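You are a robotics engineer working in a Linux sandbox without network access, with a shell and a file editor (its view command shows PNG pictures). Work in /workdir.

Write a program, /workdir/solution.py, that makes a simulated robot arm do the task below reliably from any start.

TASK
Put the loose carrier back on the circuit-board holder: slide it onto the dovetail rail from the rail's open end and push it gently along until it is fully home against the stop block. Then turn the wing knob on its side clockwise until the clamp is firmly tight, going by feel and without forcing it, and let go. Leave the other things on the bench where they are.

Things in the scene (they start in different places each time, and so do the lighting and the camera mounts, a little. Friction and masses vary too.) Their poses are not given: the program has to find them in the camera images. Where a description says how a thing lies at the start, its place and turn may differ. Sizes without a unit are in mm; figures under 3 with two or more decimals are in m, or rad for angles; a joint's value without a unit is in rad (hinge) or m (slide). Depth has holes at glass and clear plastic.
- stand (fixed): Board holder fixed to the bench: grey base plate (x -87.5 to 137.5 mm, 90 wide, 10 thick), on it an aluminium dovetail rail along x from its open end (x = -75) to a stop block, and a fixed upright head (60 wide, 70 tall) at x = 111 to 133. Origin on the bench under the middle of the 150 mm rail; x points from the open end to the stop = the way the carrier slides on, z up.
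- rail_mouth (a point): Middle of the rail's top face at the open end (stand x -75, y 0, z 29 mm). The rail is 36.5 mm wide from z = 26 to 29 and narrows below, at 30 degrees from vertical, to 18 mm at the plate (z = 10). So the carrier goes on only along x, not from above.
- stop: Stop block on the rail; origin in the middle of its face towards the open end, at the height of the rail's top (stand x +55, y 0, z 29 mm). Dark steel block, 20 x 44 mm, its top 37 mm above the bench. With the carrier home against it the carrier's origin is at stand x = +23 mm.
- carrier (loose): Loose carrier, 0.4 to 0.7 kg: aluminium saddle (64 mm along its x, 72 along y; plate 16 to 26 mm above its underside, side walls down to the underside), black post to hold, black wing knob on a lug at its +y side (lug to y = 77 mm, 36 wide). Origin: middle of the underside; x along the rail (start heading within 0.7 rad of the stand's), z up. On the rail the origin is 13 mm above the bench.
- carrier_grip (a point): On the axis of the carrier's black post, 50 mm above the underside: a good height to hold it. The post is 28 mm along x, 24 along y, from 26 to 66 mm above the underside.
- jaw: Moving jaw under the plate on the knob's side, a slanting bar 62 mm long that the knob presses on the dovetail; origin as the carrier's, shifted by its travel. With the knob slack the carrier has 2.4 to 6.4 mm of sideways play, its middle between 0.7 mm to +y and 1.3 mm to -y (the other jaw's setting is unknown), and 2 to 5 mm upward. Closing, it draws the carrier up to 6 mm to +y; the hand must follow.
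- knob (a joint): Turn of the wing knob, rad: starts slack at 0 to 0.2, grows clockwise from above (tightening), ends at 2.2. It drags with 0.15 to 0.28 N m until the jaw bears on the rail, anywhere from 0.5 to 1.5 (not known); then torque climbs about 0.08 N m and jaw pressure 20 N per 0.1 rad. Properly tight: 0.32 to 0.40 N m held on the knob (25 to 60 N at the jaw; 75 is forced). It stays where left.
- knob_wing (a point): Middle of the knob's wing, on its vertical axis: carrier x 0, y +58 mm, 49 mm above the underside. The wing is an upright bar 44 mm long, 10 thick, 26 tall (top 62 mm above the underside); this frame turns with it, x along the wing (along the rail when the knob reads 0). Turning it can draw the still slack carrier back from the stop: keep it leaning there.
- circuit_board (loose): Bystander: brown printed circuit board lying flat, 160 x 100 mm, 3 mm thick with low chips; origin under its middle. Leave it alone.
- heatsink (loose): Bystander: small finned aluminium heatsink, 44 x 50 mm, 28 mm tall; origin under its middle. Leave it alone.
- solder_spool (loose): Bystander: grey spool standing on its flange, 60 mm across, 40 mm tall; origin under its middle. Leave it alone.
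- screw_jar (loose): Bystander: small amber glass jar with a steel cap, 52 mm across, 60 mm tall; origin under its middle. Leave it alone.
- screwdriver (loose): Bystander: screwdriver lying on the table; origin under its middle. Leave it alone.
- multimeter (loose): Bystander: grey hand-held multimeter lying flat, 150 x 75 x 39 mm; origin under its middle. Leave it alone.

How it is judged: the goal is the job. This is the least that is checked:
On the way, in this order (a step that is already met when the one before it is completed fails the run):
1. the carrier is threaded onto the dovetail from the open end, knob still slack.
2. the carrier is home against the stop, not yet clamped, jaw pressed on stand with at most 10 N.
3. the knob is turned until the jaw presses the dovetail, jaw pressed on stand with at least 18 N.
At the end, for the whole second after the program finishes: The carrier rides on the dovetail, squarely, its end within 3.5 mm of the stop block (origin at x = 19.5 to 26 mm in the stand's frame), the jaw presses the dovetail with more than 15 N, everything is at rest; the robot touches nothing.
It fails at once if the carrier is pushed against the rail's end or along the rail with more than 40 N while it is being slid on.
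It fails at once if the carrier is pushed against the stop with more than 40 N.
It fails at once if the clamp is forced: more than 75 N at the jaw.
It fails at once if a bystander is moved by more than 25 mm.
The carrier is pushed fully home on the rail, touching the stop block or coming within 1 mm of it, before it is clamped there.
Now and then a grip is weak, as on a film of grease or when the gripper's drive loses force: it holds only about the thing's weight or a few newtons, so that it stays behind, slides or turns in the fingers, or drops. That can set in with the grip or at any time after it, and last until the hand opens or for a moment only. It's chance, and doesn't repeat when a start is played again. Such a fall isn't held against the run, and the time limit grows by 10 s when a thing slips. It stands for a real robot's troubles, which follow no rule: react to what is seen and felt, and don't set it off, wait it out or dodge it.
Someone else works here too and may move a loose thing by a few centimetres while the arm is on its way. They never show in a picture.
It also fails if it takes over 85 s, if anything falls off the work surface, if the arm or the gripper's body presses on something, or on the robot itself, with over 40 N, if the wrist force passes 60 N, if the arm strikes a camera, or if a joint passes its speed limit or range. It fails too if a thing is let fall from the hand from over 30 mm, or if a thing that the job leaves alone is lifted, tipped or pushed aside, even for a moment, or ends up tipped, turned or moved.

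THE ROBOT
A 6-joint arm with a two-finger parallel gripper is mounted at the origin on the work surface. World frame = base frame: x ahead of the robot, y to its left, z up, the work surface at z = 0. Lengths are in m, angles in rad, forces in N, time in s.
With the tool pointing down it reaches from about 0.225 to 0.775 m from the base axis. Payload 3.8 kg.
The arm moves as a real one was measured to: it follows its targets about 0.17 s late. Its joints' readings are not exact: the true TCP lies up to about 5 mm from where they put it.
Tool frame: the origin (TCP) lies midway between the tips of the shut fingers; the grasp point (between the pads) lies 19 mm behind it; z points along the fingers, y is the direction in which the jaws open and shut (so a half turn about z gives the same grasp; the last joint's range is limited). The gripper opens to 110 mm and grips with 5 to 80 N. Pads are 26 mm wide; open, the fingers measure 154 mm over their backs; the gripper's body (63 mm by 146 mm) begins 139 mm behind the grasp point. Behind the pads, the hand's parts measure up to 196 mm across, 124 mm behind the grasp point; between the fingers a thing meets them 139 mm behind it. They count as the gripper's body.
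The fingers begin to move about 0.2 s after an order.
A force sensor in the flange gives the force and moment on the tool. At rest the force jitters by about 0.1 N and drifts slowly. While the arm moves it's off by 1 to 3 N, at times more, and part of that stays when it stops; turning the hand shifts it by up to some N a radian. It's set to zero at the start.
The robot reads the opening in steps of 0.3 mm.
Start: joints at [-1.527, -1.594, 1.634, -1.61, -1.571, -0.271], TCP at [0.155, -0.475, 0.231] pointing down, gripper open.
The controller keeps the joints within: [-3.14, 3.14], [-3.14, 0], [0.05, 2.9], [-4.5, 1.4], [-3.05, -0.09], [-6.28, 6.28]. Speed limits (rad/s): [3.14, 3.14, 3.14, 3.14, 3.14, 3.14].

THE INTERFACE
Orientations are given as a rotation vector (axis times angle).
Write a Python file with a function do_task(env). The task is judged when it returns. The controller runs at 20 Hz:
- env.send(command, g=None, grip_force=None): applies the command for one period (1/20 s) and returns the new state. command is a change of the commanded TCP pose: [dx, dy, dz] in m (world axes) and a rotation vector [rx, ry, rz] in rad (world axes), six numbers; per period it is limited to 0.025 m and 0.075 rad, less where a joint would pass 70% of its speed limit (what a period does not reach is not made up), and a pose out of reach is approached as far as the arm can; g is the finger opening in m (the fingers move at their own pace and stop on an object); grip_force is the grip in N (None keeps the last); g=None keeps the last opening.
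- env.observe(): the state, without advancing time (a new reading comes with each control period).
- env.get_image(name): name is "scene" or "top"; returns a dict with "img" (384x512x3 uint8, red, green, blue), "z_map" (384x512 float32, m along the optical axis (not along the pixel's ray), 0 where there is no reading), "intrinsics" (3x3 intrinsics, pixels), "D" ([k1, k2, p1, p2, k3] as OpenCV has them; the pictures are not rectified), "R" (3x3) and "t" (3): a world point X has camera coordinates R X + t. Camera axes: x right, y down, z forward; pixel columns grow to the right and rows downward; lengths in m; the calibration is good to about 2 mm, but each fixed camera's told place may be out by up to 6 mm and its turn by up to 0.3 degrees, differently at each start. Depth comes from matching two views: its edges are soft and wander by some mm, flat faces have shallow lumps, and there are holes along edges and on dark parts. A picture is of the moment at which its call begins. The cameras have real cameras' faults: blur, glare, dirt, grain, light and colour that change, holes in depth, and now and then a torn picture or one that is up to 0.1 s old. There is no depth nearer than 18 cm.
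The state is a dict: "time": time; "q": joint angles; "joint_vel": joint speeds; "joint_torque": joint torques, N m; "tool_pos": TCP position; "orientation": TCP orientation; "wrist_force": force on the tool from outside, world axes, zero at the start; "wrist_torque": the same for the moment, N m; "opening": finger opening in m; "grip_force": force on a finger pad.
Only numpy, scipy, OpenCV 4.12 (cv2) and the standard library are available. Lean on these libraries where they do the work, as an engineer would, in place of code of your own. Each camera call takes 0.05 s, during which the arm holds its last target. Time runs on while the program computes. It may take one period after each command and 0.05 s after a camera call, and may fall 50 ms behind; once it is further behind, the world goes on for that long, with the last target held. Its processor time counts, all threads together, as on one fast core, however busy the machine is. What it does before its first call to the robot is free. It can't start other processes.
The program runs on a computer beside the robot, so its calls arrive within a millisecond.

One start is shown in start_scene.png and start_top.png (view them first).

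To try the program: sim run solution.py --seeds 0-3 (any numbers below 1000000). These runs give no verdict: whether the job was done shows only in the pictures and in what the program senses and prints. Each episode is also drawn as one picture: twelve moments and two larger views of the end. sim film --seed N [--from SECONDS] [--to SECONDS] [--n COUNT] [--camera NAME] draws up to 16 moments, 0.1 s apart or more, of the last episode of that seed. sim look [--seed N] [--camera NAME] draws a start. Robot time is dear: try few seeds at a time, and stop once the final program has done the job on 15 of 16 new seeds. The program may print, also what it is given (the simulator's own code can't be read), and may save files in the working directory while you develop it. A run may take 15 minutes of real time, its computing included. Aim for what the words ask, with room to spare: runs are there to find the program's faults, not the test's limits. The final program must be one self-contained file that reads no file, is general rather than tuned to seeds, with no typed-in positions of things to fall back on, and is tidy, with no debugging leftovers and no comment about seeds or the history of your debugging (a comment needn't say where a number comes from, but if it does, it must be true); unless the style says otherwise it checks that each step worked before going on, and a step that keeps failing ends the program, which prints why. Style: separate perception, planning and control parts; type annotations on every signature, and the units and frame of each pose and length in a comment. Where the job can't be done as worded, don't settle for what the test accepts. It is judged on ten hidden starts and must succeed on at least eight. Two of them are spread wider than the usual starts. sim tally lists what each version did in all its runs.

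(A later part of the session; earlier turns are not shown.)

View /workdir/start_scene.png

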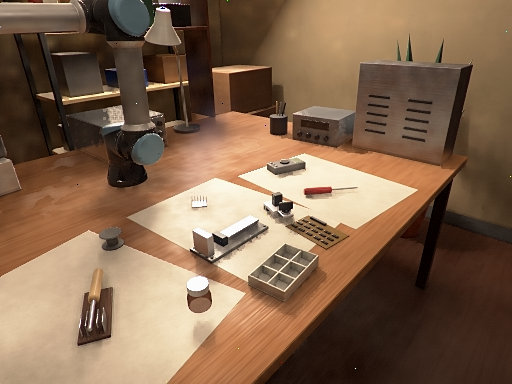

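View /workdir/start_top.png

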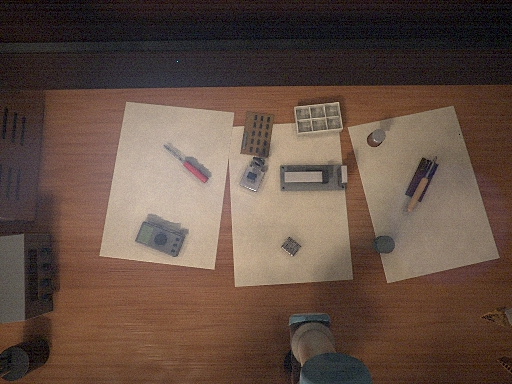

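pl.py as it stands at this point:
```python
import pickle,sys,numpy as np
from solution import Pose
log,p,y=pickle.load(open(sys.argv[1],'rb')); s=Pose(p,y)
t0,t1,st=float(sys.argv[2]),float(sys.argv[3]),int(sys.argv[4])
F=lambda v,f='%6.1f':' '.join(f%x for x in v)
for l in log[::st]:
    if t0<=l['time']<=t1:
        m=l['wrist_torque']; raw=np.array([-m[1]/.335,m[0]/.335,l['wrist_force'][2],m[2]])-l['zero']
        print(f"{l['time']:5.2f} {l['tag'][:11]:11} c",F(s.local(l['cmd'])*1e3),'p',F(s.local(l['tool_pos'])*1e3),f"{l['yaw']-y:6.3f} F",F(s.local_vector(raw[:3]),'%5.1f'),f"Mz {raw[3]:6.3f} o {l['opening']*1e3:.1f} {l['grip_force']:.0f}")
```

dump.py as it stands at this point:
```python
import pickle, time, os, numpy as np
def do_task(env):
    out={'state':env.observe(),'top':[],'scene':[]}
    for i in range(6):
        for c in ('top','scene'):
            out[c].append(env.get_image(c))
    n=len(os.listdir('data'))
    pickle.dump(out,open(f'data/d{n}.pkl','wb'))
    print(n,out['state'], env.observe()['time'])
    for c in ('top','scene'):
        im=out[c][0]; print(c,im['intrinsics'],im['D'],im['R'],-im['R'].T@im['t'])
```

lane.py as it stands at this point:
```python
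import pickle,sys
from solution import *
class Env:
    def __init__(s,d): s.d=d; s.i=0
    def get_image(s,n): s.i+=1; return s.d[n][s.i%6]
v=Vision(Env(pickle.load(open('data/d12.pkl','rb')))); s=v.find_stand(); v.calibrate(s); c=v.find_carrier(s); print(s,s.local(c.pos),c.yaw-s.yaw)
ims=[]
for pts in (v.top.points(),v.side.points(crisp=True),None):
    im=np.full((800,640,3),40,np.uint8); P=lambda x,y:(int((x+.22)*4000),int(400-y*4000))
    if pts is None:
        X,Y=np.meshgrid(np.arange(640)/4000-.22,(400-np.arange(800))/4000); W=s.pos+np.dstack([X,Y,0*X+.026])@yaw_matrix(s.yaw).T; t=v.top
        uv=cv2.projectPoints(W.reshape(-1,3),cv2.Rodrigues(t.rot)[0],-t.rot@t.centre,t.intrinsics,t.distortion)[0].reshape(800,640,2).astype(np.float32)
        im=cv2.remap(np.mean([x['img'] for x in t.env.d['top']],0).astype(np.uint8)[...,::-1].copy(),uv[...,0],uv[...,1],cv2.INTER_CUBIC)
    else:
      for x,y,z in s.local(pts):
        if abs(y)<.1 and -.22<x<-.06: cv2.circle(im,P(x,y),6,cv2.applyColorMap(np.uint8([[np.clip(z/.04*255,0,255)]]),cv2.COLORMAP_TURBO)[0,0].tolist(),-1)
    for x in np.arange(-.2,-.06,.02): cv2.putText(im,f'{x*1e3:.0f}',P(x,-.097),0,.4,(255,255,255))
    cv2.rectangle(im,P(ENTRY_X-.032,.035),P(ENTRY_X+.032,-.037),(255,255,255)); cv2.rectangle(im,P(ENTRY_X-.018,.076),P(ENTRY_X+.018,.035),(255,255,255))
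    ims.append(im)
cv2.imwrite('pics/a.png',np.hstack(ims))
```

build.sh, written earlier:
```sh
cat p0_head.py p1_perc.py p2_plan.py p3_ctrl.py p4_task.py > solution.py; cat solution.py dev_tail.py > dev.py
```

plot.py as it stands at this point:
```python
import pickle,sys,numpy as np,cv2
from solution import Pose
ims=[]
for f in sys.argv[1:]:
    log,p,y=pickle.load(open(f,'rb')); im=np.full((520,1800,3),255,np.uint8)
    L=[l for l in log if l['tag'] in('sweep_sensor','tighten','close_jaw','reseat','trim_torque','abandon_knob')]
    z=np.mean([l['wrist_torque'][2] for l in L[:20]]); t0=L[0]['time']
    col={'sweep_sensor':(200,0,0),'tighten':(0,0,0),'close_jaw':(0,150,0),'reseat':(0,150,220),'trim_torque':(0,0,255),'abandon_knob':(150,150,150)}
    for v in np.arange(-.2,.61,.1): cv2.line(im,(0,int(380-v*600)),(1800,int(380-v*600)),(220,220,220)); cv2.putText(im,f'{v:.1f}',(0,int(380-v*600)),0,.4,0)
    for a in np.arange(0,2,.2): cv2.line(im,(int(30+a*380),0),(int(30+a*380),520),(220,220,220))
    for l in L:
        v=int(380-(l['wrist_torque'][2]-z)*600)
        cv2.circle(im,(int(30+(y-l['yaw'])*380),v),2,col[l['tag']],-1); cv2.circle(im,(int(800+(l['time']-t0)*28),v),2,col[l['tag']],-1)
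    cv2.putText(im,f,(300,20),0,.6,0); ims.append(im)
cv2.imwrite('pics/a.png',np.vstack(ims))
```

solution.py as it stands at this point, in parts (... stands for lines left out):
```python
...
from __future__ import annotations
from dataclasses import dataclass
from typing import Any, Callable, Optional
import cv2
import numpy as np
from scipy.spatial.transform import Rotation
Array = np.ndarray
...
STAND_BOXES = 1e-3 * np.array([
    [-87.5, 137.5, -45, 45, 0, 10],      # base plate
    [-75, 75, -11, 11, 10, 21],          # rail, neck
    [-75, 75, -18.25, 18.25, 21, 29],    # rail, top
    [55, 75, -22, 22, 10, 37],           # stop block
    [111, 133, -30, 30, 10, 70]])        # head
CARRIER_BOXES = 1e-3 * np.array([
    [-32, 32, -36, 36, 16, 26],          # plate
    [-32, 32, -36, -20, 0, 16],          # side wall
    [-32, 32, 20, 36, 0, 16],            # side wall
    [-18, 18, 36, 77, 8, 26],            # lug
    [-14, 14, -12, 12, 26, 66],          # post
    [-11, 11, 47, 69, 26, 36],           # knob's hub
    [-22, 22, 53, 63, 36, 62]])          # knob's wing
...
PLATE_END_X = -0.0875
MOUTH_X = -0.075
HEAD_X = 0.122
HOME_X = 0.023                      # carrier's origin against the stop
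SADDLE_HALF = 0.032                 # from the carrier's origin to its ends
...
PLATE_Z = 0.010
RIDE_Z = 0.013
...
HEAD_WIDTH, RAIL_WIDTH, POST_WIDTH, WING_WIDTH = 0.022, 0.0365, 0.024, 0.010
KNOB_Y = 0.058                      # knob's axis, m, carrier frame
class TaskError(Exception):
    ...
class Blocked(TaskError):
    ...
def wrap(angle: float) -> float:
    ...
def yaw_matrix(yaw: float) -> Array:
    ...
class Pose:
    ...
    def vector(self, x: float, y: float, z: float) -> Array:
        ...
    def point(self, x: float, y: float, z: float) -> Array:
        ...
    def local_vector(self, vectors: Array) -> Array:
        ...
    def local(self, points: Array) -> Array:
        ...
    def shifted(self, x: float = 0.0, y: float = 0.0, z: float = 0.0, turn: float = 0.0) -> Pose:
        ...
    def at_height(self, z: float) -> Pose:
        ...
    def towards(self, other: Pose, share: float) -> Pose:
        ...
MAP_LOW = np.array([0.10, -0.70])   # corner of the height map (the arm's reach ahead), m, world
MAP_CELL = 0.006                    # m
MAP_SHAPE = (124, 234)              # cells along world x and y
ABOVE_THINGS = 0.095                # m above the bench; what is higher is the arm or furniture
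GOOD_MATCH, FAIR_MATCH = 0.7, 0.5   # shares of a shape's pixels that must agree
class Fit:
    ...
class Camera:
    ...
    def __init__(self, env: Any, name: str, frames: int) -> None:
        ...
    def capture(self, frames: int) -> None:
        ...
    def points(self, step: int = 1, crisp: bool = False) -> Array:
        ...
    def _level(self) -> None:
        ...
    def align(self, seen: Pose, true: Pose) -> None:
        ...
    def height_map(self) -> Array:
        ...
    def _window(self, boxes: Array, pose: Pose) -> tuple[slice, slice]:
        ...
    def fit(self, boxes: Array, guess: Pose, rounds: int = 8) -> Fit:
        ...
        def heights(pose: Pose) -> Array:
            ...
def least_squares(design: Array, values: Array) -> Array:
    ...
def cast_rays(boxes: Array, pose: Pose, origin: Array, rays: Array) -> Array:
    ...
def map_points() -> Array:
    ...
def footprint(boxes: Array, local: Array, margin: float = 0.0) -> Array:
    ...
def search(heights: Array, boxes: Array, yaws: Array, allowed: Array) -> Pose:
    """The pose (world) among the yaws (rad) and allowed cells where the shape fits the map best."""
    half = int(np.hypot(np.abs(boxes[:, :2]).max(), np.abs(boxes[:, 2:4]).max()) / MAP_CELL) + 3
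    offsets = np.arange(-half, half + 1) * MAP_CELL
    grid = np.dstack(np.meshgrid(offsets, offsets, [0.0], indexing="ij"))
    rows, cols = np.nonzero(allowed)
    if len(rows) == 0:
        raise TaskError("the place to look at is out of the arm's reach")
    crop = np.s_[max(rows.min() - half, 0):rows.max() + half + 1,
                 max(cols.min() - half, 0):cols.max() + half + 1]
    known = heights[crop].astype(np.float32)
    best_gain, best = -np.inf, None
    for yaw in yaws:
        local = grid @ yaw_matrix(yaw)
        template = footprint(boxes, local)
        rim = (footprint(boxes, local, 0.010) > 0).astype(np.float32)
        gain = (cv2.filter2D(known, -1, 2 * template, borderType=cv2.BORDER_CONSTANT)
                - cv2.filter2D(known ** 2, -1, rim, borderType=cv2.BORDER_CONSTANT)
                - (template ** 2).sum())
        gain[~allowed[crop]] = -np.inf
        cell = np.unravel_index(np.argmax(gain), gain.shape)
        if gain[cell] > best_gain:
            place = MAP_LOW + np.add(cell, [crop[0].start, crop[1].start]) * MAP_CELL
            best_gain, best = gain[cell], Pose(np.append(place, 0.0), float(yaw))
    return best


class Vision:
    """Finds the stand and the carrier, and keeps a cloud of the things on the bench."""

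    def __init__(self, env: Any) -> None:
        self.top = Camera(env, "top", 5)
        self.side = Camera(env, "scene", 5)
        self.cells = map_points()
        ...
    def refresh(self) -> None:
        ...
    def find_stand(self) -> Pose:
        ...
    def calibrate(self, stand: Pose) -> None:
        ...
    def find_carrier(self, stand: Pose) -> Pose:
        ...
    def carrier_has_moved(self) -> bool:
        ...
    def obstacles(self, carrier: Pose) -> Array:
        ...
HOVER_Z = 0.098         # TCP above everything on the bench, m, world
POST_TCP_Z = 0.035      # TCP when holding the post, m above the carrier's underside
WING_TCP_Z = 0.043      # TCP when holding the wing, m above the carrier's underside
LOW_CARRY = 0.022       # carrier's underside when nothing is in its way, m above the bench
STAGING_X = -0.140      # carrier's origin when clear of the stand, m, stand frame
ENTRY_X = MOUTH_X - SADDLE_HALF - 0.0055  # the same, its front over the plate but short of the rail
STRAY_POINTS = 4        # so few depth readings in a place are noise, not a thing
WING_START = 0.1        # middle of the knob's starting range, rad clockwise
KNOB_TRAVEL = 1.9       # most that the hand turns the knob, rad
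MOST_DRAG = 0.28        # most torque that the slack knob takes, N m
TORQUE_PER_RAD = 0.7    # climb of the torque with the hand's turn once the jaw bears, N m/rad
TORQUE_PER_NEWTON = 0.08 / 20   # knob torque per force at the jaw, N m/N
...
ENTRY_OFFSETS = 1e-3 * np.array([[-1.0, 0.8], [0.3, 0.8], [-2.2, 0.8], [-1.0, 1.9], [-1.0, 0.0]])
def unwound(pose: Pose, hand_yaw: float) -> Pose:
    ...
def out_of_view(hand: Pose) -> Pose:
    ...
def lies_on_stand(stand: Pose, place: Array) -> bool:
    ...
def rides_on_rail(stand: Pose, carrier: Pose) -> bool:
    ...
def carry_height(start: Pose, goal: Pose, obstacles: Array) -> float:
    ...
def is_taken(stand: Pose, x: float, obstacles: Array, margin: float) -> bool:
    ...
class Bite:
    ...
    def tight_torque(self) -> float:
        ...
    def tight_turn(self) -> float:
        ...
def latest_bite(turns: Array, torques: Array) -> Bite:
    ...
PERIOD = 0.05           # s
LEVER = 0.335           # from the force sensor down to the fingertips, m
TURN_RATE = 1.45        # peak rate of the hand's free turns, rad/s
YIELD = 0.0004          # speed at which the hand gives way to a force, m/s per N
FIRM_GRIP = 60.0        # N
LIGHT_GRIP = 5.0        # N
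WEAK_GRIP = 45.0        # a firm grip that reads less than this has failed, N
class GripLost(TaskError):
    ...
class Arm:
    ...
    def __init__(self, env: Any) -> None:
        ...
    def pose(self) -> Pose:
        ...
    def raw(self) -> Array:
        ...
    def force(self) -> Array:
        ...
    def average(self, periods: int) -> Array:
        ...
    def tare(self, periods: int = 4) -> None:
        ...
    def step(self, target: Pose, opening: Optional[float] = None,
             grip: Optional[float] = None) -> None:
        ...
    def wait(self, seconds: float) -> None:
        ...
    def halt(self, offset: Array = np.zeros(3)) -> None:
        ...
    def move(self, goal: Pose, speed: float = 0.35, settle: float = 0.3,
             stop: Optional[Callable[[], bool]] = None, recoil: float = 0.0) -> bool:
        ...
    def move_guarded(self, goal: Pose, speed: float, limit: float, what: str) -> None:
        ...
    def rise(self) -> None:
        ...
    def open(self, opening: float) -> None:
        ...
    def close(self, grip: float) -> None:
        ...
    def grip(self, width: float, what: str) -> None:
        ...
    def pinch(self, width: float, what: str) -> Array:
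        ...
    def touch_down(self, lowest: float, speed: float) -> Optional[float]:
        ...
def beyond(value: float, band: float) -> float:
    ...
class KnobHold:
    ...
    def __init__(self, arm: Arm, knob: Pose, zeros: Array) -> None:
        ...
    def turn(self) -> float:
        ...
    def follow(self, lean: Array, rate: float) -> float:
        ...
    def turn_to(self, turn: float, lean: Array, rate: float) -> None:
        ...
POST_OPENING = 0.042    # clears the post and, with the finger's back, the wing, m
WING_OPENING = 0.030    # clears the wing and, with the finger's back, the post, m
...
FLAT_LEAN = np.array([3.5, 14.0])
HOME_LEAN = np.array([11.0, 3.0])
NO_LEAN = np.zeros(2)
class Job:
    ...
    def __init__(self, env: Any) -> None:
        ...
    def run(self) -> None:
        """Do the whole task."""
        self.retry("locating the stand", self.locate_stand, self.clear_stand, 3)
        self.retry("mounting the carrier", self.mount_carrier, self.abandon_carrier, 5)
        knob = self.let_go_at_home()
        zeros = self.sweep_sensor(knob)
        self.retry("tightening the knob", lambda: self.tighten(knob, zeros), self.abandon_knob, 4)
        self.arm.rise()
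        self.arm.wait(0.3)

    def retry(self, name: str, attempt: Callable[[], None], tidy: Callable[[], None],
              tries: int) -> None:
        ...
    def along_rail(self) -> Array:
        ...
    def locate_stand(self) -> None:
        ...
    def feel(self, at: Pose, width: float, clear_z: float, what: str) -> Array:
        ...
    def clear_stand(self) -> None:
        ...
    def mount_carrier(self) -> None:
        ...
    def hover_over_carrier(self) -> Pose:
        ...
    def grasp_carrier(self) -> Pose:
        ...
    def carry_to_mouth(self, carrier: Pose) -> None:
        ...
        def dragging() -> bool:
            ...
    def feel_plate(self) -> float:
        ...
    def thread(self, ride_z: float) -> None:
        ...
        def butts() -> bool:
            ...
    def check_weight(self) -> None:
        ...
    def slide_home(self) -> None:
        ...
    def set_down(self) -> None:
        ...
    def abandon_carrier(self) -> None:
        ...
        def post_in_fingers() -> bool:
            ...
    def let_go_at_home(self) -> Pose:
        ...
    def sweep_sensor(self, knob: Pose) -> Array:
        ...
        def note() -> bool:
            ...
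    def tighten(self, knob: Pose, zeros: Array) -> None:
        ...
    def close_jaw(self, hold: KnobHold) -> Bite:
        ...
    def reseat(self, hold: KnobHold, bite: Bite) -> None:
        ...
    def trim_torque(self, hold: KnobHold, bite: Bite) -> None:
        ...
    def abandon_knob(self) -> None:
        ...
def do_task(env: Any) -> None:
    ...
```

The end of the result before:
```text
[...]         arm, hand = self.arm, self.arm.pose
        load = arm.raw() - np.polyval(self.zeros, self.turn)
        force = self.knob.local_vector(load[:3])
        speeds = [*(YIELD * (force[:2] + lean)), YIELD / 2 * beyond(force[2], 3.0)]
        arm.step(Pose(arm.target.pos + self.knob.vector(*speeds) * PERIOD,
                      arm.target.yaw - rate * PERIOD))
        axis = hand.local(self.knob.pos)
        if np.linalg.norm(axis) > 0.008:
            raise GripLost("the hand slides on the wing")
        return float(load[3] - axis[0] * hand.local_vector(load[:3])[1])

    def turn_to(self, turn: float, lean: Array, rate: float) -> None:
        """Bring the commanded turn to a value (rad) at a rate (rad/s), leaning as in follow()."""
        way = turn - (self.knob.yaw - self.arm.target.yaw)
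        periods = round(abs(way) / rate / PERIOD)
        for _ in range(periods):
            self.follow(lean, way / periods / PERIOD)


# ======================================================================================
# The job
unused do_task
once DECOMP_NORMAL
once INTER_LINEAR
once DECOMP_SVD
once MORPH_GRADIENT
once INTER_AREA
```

```bash
cd /workdir; sed -i 's/"""Finds the stand and the carrier, and keeps a cloud of the things on the bench."""/"""Finds the stand, the carrier and the obstacles with the top and the side camera."""/' p1_perc.py; sh build.sh; sim run solution.py --seeds 400-407 | grep -v drawn
```

```text
seed 400: ran (47.9 s, 1.2 s of it while the program computed)
  peaks (forces smoothed over 0.04 s; joint_speed as a share of its limit): {'wrist_N': 17.38, 'joint_speed': 0.56}
  printed:
    46.0 s: clamped, the knob was held with 0.367 N m at 1.01 rad
seed 401: ran (53.29 s, 1.29 s of it while the program computed)
  peaks (forces smoothed over 0.04 s; joint_speed as a share of its limit): {'wrist_N': 15.6, 'joint_speed': 0.55}; upsets: ['carrier was moved 19 mm at 13.0 s']
  printed:
    13.7 s: the carrier has been moved, looking again
    51.4 s: clamped, the knob was held with 0.376 N m at 1.31 rad
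seed 402: ran (53.98 s, 1.23 s of it while the program computed)
  peaks (forces smoothed over 0.04 s; joint_speed as a share of its limit): {'wrist_N': 15.57, 'joint_speed': 0.54}; upsets: ['carrier was moved 20 mm at 12.9 s']
  printed:
    13.9 s: the carrier has been moved, looking again
    52.1 s: clamped, the knob was held with 0.390 N m at 1.08 rad
seed 403: ran (52.75 s, 1.45 s of it while the program computed)
  peaks (forces smoothed over 0.04 s; joint_speed as a share of its limit): {'wrist_N': 16.56, 'joint_speed': 0.54}; upsets: ['carrier was moved 28 mm at 8.2 s']
  printed:
    13.9 s: the carrier has been moved, looking again
    50.9 s: clamped, the knob was held with 0.390 N m at 1.32 rad
seed 404: ran (66.71 s, 1.21 s of it while the program computed)
  peaks (forces smoothed over 0.04 s; joint_speed as a share of its limit): {'wrist_N': 16.51, 'joint_speed': 0.53}; upsets: ['carrier was moved 27 mm at 12.5 s']
  printed:
    13.3 s: the carrier has been moved, looking again
    39.6 s, mounting the carrier: the hand slides along the post
    64.9 s: clamped, the knob was held with 0.358 N m at 1.49 rad
seed 405: ran (55.03 s, 1.82 s of it while the program computed)
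  peaks (forces smoothed over 0.04 s; joint_speed as a share of its limit): {'wrist_N': 15.65, 'joint_speed': 0.52}
  printed:
    50.0 s: the knob was held with 0.439 N m at 1.60 rad, correcting
    53.2 s: clamped, the knob was held with 0.385 N m at 1.54 rad
seed 406: ran (49.43 s, 0.78 s of it while the program computed)
  peaks (forces smoothed over 0.04 s; joint_speed as a share of its limit): {'wrist_N': 16.45, 'joint_speed': 0.54}
  printed:
    47.6 s: clamped, the knob was held with 0.381 N m at 1.21 rad
seed 407: ran (48.7 s, 0.85 s of it while the program computed)
  peaks (forces smoothed over 0.04 s; joint_speed as a share of its limit): {'wrist_N': 15.58, 'joint_speed': 0.55}
  printed:
    46.9 s: clamped, the knob was held with 0.374 N m at 1.17 rad
8 run
```

```bash
cd /workdir; sim run solution.py --seeds 408-415 | grep -v drawn; sim tally | tail -1
python3 - <<'E'
import cv2,glob,numpy as np,os
T=[]
for s in range(400,416):
    f=max(glob.glob(f'pics/film_*_{s}.png'),key=os.path.getmtime); im=cv2.imread(f)[675:,600:][190:340,110:350]
    im=cv2.resize(im,None,fx=2,fy=2,interpolation=cv2.INTER_CUBIC); cv2.putText(im,str(s),(5,20),0,.7,(0,255,255),2); T.append(im)
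cv2.imwrite('pics/a.png',np.vstack([np.hstack(T[i*4:i*4+4]) for i in range(4)]))
E
```

View /workdir/pics/a.png

```text
seed 408: stopped at 95.01 s: out of time (95.01 s, 1.62 s of it while the program computed)
  peaks (forces smoothed over 0.04 s; joint_speed as a share of its limit): {'wrist_N': 14.27, 'joint_speed': 0.56}; upsets: ['carrier was moved 26 mm at 12.9 s']
  printed:
    13.9 s: the carrier has been moved, looking again
    49.9 s: the knob was held with 0.289 N m at 0.49 rad, correcting
    52.3 s: the knob was held with 0.291 N m at 0.55 rad, correcting
    54.7 s: the knob was held with 0.312 N m at 0.61 rad, correcting
    57.0 s, tightening the knob: the knob was held with 0.301 N m at 0.65 rad
    66.8 s: the knob was held with 0.281 N m at 0.49 rad, correcting
    69.2 s: the knob was held with 0.295 N m at 0.55 rad, correcting
    71.6 s: the knob was held with 0.306 N m at 0.61 rad, correcting
    73.9 s, tightening the knob: the knob was held with 0.294 N m at 0.65 rad
    83.7 s: the knob was held with 0.288 N m at 0.49 rad, correcting
    86.1 s: the knob was held with 0.297 N m at 0.55 rad, correcting
    88.5 s: the knob was held with 0.303 N m at 0.60 rad, correcting
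    90.8 s, tightening the knob: the knob was held with 0.303 N m at 0.65 rad
seed 409: ran (47.35 s, 0.8 s of it while the program computed)
  peaks (forces smoothed over 0.04 s; joint_speed as a share of its limit): {'wrist_N': 16.41, 'joint_speed': 0.56}
  printed:
    43.3 s: the knob was held with 0.348 N m at 0.64 rad, correcting
    45.5 s: clamped, the knob was held with 0.371 N m at 0.67 rad
seed 410: ran (19.48 s, 0.88 s of it while the program computed)
  peaks (forces smoothed over 0.04 s; joint_speed as a share of its limit): {'wrist_N': 8.08, 'joint_speed': 0.57}
  printed:
    16.7 s, mounting the carrier: a thing stands where the carrier must be to meet the rail
    Giving up: a thing stands where the carrier must be to meet the rail
seed 411: ran (53.86 s, 1.11 s of it while the program computed)
  peaks (forces smoothed over 0.04 s; joint_speed as a share of its limit): {'wrist_N': 16.8, 'joint_speed': 0.56}; upsets: ['carrier was moved 29 mm at 7.2 s']
  printed:
    13.2 s: the carrier has been moved, looking again
    52.0 s: clamped, the knob was held with 0.365 N m at 1.21 rad
seed 412: ran (50.48 s, 0.57 s of it while the program computed)
  peaks (forces smoothed over 0.04 s; joint_speed as a share of its limit): {'wrist_N': 16.65, 'joint_speed': 0.55}
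  printed:
    46.3 s: the knob was held with 0.329 N m at 1.23 rad, correcting
    48.6 s: clamped, the knob was held with 0.353 N m at 1.28 rad
seed 413: ran (55.79 s, 0.74 s of it while the program computed)
  peaks (forces smoothed over 0.04 s; joint_speed as a share of its limit): {'wrist_N': 16.01, 'joint_speed': 0.54}; upsets: ['carrier was moved 29 mm at 12.6 s']
  printed:
    13.4 s: the carrier has been moved, looking again
    53.9 s: clamped, the knob was held with 0.375 N m at 1.43 rad
seed 414: ran (54.76 s, 0.81 s of it while the program computed)
  peaks (forces smoothed over 0.04 s; joint_speed as a share of its limit): {'wrist_N': 16.83, 'joint_speed': 0.57}
  printed:
    46.7 s: the knob was held with 0.421 N m at 1.32 rad, correcting
    49.8 s: the knob was held with 0.404 N m at 1.28 rad, correcting
    52.9 s: clamped, the knob was held with 0.373 N m at 1.26 rad
seed 415: ran (48.07 s, 0.82 s of it while the program computed)
  peaks (forces smoothed over 0.04 s; joint_speed as a share of its limit): {'wrist_N': 17.06, 'joint_speed': 0.55}
  printed:
    46.2 s: clamped, the knob was held with 0.380 N m at 1.02 rad
8 run
version 25, solution.py as it stands: 16 runs, on seeds 400-415; peak wrist force 17 N, highest fall 0 mm, largest shift of a thing to be left alone 0 mm
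```

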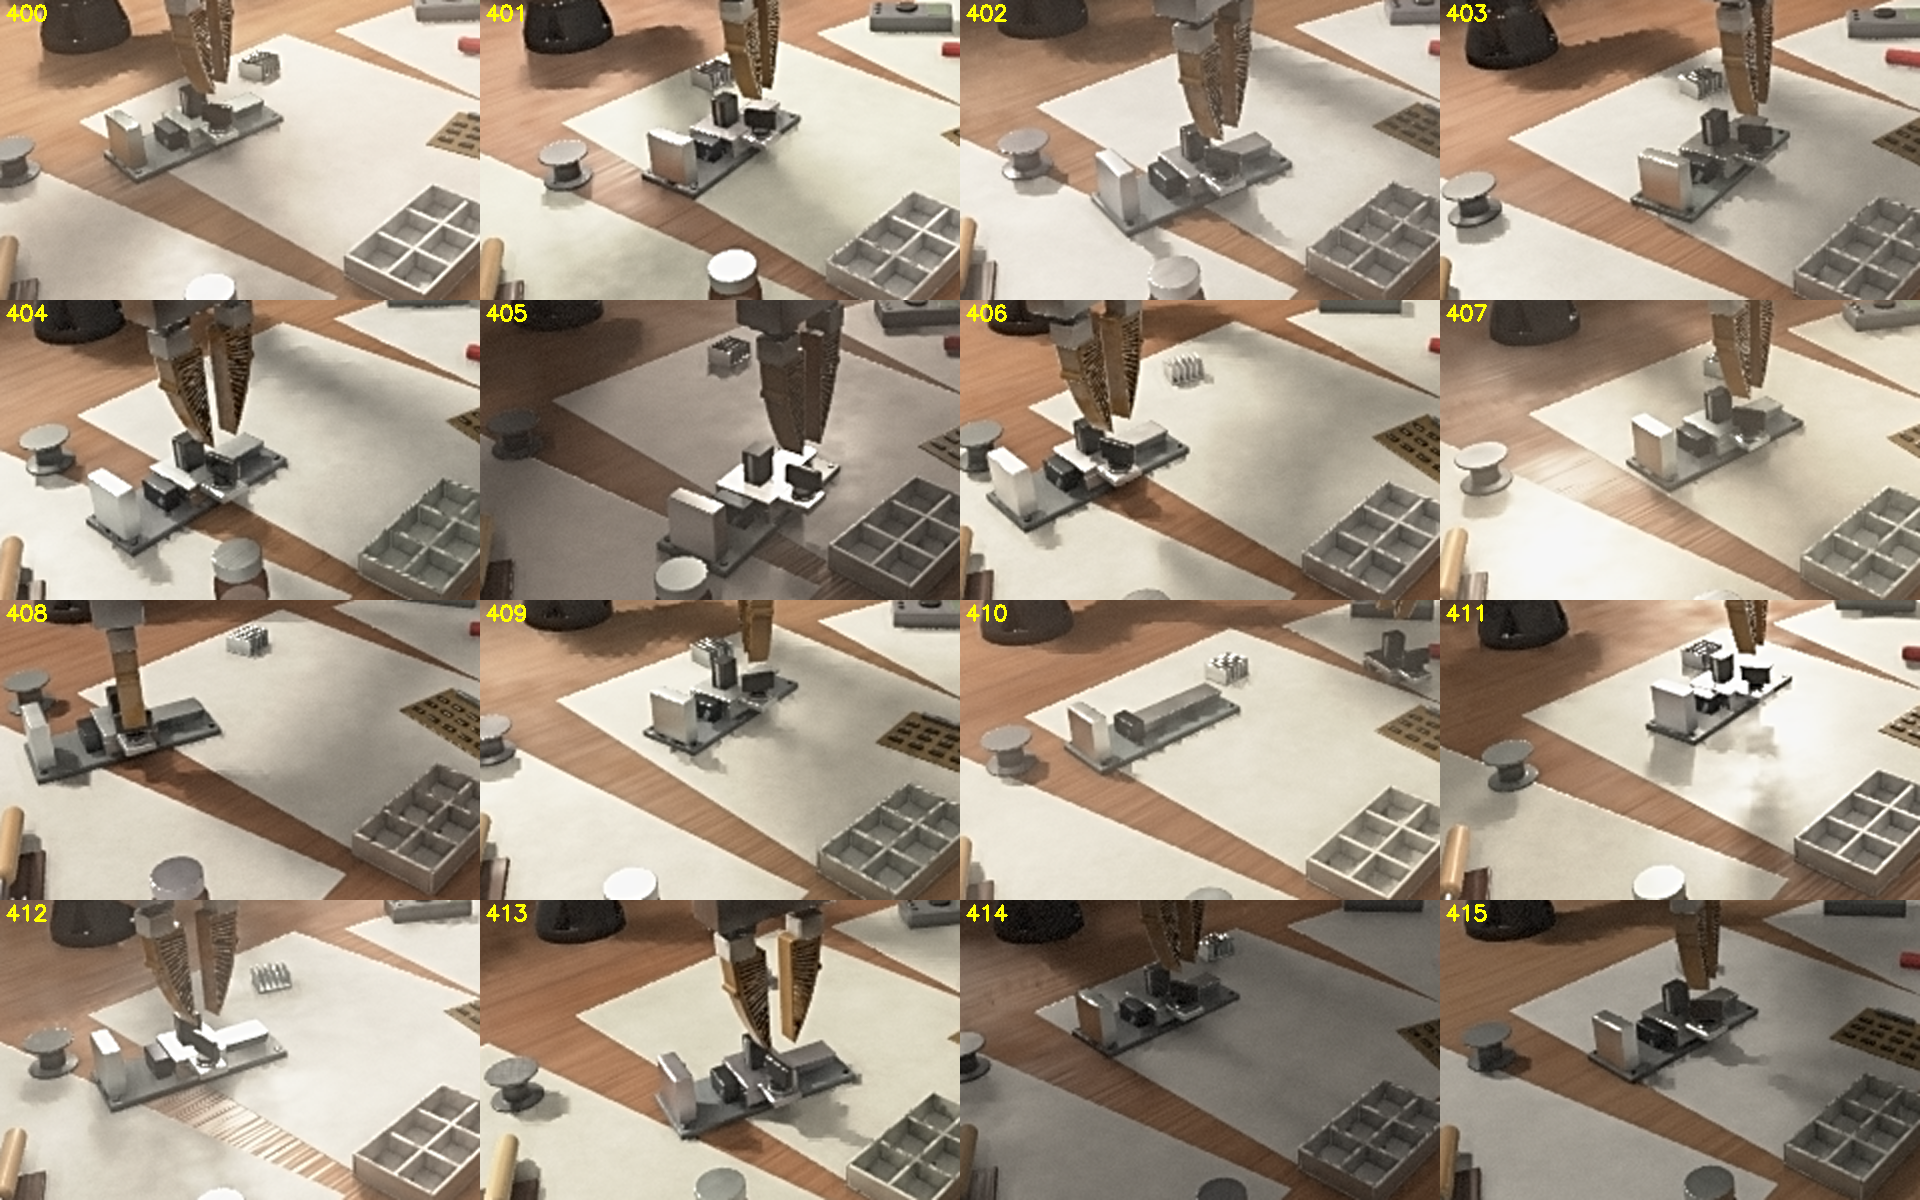

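```bash
cd /workdir; rm -f logs/*; sed 's/self.abandon_knob, 4/self.abandon_knob, 1/' dev.py > f_408.py; sim run f_408.py --seeds 408; python3 plot.py logs/*; mv pics/a.png pics/b.png; python3 pl.py logs/*.pkl 37 50 3 | grep -v sweep; sim run dump.py --seeds 410 | head -1; sed -i 's/d12.pkl/d13.pkl/' lane.py; python3 lane.py
```

View /workdir/pics/a.png

View /workdir/pics/b.png

```text
seed 408: ran (63.1 s, 0.8 s of it while the program computed)
  peaks (forces smoothed over 0.04 s; joint_speed as a share of its limit): {'wrist_N': 16.79, 'joint_speed': 0.56}; upsets: ['carrier was moved 26 mm at 12.1 s']
  printed:
    13.1 s: the carrier has been moved, looking again
    51.2 s: the knob was held with 0.351 N m at 1.19 rad, correcting
    53.4 s: the knob was held with 0.349 N m at 1.22 rad, correcting
    55.6 s: clamped, the knob was held with 0.379 N m at 1.25 rad
    done at 56.1
    post x 22.32154285582092
    logs/449_-160.pkl
seed 408 drawn, picture: /workdir/pics/film_99_408.png
1 run
40.85 tighten     c   23.0   61.0   92.3 p   23.0   61.0   97.7 -0.132 F   0.1   0.1   8.7 Mz  0.004 o 30.0 0
41.00 tighten     c   23.0   61.0   81.0 p   23.1   61.1   91.0 -0.106 F   0.0   0.1   6.4 Mz -0.007 o 30.0 0
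41.15 tighten     c   23.0   61.0   81.0 p   23.0   60.9   83.3 -0.101 F   0.0   0.1   6.7 Mz  0.003 o 30.0 0
41.30 tighten     c   23.0   61.0   80.5 p   23.0   60.9   81.4 -0.100 F  -0.1   0.0  -0.3 Mz -0.009 o 30.0 0
41.45 tighten     c   23.0   61.0   77.2 p   23.0   61.0   80.1 -0.100 F  -0.0   0.0  -0.1 Mz -0.002 o 30.0 0
41.60 tighten     c   23.0   61.0   73.9 p   23.0   61.0   77.3 -0.100 F  -0.0   0.0   0.4 Mz  0.002 o 30.0 0
41.75 tighten     c   23.0   61.0   70.7 p   23.0   61.0   74.1 -0.100 F   0.0   0.1   0.5 Mz  0.000 o 30.0 0
41.90 tighten     c   23.0   61.0   67.4 p   23.0   61.0   70.9 -0.100 F  -0.0   0.0  -0.0 Mz  0.009 o 30.0 0
42.05 tighten     c   23.0   61.0   64.2 p   23.0   61.0   67.6 -0.100 F  -0.0  -0.0   0.0 Mz  0.003 o 30.0 0
42.20 tighten     c   23.0   61.0   60.9 p   23.0   61.0   64.4 -0.100 F  -0.0   0.0  -0.2 Mz -0.001 o 30.0 0
42.35 tighten     c   23.0   61.0   57.6 p   23.0   61.0   61.1 -0.100 F  -0.0   0.1   0.2 Mz  0.004 o 30.0 0
42.50 tighten     c   23.0   61.0   56.0 p   23.0   61.0   57.9 -0.100 F  -0.0   0.1  -0.1 Mz  0.017 o 30.0 0
42.65 tighten     c   23.0   61.0   56.0 p   23.0   60.9   56.4 -0.100 F  -0.0   0.0  -0.2 Mz  0.000 o 30.0 0
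42.80 tighten     c   23.0   61.0   56.0 p   23.0   61.0   56.1 -0.100 F  -0.0   0.0   0.4 Mz -0.015 o 30.0 0
42.95 tighten     c   23.0   61.0   56.0 p   23.0   61.0   56.0 -0.100 F  -0.0   0.0   0.2 Mz -0.000 o 30.0 0
43.10 tighten     c   23.0   61.0   56.0 p   23.0   61.0   56.0 -0.100 F   0.0  -0.0   0.3 Mz  0.001 o 30.0 0
43.25 tighten     c   23.0   61.0   56.0 p   23.0   61.0   56.0 -0.100 F  -0.0  -0.0   0.2 Mz -0.006 o 30.0 0
43.40 tighten     c   23.0   61.0   56.0 p   22.9   60.8   55.9 -0.100 F  -4.5   2.5   2.3 Mz -0.333 o 8.1 41
43.55 tighten     c   23.0   61.0   56.0 p   22.7   60.9   55.9 -0.100 F  -2.3  -0.4   0.6 Mz -0.267 o 7.5 60
43.70 close_jaw   c   23.0   61.3   56.0 p   22.7   60.9   55.9 -0.100 F  -2.2  -0.4   0.8 Mz -0.267 o 7.5 60
43.85 close_jaw   c   23.1   62.0   56.0 p   22.7   61.1   55.9 -0.100 F  -2.7  -1.9   0.5 Mz -0.290 o 7.5 60
44.00 close_jaw   c   23.1   62.7   56.0 p   22.7   61.4   55.7 -0.100 F  -2.4  -4.8   1.1 Mz -0.306 o 7.5 60
44.15 close_jaw   c   23.2   63.2   56.0 p   22.8   61.7   55.5 -0.100 F  -2.1  -7.5   1.4 Mz -0.288 o 7.5 60
44.30 close_jaw   c   23.3   63.5   56.0 p   22.9   61.9   55.4 -0.100 F  -2.1  -9.7   2.0 Mz -0.269 o 7.5 60
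44.45 close_jaw   c   23.4   63.8   56.0 p   23.1   62.1   55.3 -0.111 F  -0.3 -11.3   1.2 Mz  0.037 o 7.5 60
44.60 close_jaw   c   23.6   63.9   56.0 p   23.4   62.1   55.2 -0.151 F   0.4 -12.7   1.6 Mz  0.285 o 7.5 60
44.75 close_jaw   c   23.9   64.0   56.0 p   23.5   62.1   55.2 -0.202 F  -0.2 -13.8   2.2 Mz  0.277 o 7.5 60
44.90 close_jaw   c   24.0   64.0   56.0 p   23.6   62.1   55.1 -0.254 F  -1.1 -14.4   1.4 Mz  0.281 o 7.5 60
45.05 close_jaw   c   24.2   63.9   56.0 p   23.7   62.1   55.1 -0.306 F  -1.8 -14.8   2.3 Mz  0.289 o 7.5 60
45.20 close_jaw   c   24.3   63.9   56.0 p   23.7   62.0   55.1 -0.358 F  -2.5 -15.0   2.2 Mz  0.242 o 7.5 60
45.35 close_jaw   c   24.3   63.8   56.0 p   23.7   62.0   55.1 -0.411 F  -3.0 -15.1   2.5 Mz  0.271 o 7.5 60
45.50 close_jaw   c   24.3   63.7   56.0 p   23.7   61.9   55.1 -0.463 F  -3.2 -15.1   4.6 Mz  0.279 o 7.5 60
45.65 close_jaw   c   24.4   63.7   56.0 p   23.7   61.8   55.1 -0.516 F  -3.5 -15.0   3.1 Mz  0.258 o 7.5 60
45.80 close_jaw   c   24.4   63.6   56.0 p   23.7   61.8   55.1 -0.568 F  -3.6 -15.0   3.0 Mz  0.272 o 7.5 60
45.95 close_jaw   c   24.3   63.6   56.0 p   23.7   61.7   55.1 -0.621 F  -3.9 -14.9   2.9 Mz  0.257 o 7.5 60
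46.10 close_jaw   c   24.3   63.5   56.0 p   23.6   61.7   55.1 -0.673 F  -4.0 -15.0   3.1 Mz  0.268 o 7.5 60
46.25 close_jaw   c   24.3   63.5   56.0 p   23.6   61.6   55.1 -0.726 F  -4.1 -15.0   2.4 Mz  0.248 o 7.5 60
46.40 close_jaw   c   24.3   63.4   56.0 p   23.6   61.6   55.1 -0.778 F  -4.2 -15.0   2.4 Mz  0.268 o 7.5 60
46.55 close_jaw   c   24.2   63.4   56.0 p   23.5   61.5   55.1 -0.831 F  -4.3 -14.9   2.7 Mz  0.251 o 7.5 60
46.70 close_jaw   c   24.2   63.3   56.0 p   23.5   61.5   55.1 -0.883 F  -4.5 -14.8   2.5 Mz  0.243 o 7.5 60
46.85 close_jaw   c   24.1   63.3   56.0 p   23.4   61.4   55.1 -0.936 F  -4.6 -14.9   3.4 Mz  0.257 o 7.5 60
47.00 close_jaw   c   24.0   63.2   56.0 p   23.3   61.4   55.1 -0.988 F  -4.7 -15.0   2.0 Mz  0.303 o 7.5 60
47.15 close_jaw   c   24.0   63.2   56.0 p   23.3   61.4   55.2 -1.041 F  -4.8 -15.1   4.3 Mz  0.298 o 7.5 60
47.30 close_jaw   c   23.9   63.1   56.1 p   23.2   61.4   55.2 -1.093 F  -5.0 -15.5   5.0 Mz  0.339 o 7.5 60
47.45 close_jaw   c   23.8   63.0   56.1 p   23.1   61.3   55.3 -1.139 F  -4.9 -15.5   6.3 Mz  0.340 o 7.5 60
47.60 close_jaw   c   23.7   62.9   56.2 p   23.1   61.3   55.4 -1.171 F  -4.7 -15.3   5.7 Mz  0.372 o 7.5 60
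47.75 reseat      c   24.0   62.4   56.2 p   23.1   61.2   55.5 -1.194 F  -4.8 -14.6   5.2 Mz  0.322 o 7.5 60
47.90 reseat      c   24.3   61.8   56.3 p   23.1   61.1   55.6 -1.175 F  -6.9 -11.3   4.6 Mz -0.241 o 7.5 60
48.05 reseat      c   24.5   61.4   56.3 p   23.1   60.9   55.8 -1.114 F  -8.2  -7.7   2.6 Mz -0.290 o 7.5 60
48.20 reseat      c   24.7   61.2   56.3 p   23.2   60.7   55.8 -1.043 F  -8.8  -4.9   0.7 Mz -0.304 o 7.5 60
48.35 reseat      c   24.8   61.1   56.3 p   23.3   60.7   55.9 -0.974 F  -9.4  -3.4  -0.2 Mz -0.311 o 7.5 60
48.50 reseat      c   24.9   61.1   56.3 p   23.4   60.7   55.9 -0.947 F  -9.9  -2.9   0.6 Mz -0.309 o 7.5 60
48.65 reseat      c   25.0   61.1   56.3 p   23.5   60.6   55.9 -0.944 F  -9.2  -3.1   0.0 Mz -0.087 o 7.5 60
48.80 reseat      c   25.2   61.1   56.3 p   23.9   60.5   55.9 -0.976 F  -7.3  -4.6   1.3 Mz  0.276 o 7.5 60
48.95 reseat      c   25.4   61.0   56.3 p   23.9   60.4   55.9 -1.024 F  -8.5  -4.7   1.1 Mz  0.306 o 7.5 60
49.10 reseat      c   25.5   60.9   56.3 p   23.9   60.4   55.9 -1.075 F  -9.7  -4.7   2.3 Mz  0.321 o 7.5 60
49.25 reseat      c   24.9   60.6   56.3 p   23.8   60.4   56.0 -1.124 F  -9.7  -4.1   3.0 Mz  0.338 o 7.5 60
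49.40 reseat      c   24.3   60.4   56.3 p   23.6   60.3   56.1 -1.144 F  -8.0  -2.8   1.9 Mz  0.338 o 7.5 60
49.55 trim_torque c   23.9   60.3   56.3 p   23.5   60.2   56.1 -1.148 F  -5.7  -1.5   0.8 Mz  0.337 o 7.5 60
49.70 trim_torque c   23.6   60.2   56.3 p   23.3   60.2   56.2 -1.154 F  -4.3  -0.6   0.2 Mz  0.327 o 7.5 60
49.85 trim_torque c   23.5   60.2   56.3 p   23.1   60.2   56.2 -1.173 F  -3.5   0.2  -0.9 Mz  0.331 o 7.5 60
50.00 trim_torque c   23.5   60.2   56.3 p   23.0   60.2   56.2 -1.186 F  -3.3   0.5  -1.0 Mz  0.352 o 7.5 60
seed 410: ran (1.9 s)
Pose(pos=array([ 0.44555552, -0.03571216,  0.        ]), yaw=np.float64(-1.6019412146372716)) [-0.33511413  0.11511523  0.        ] -0.2702239028950375
```

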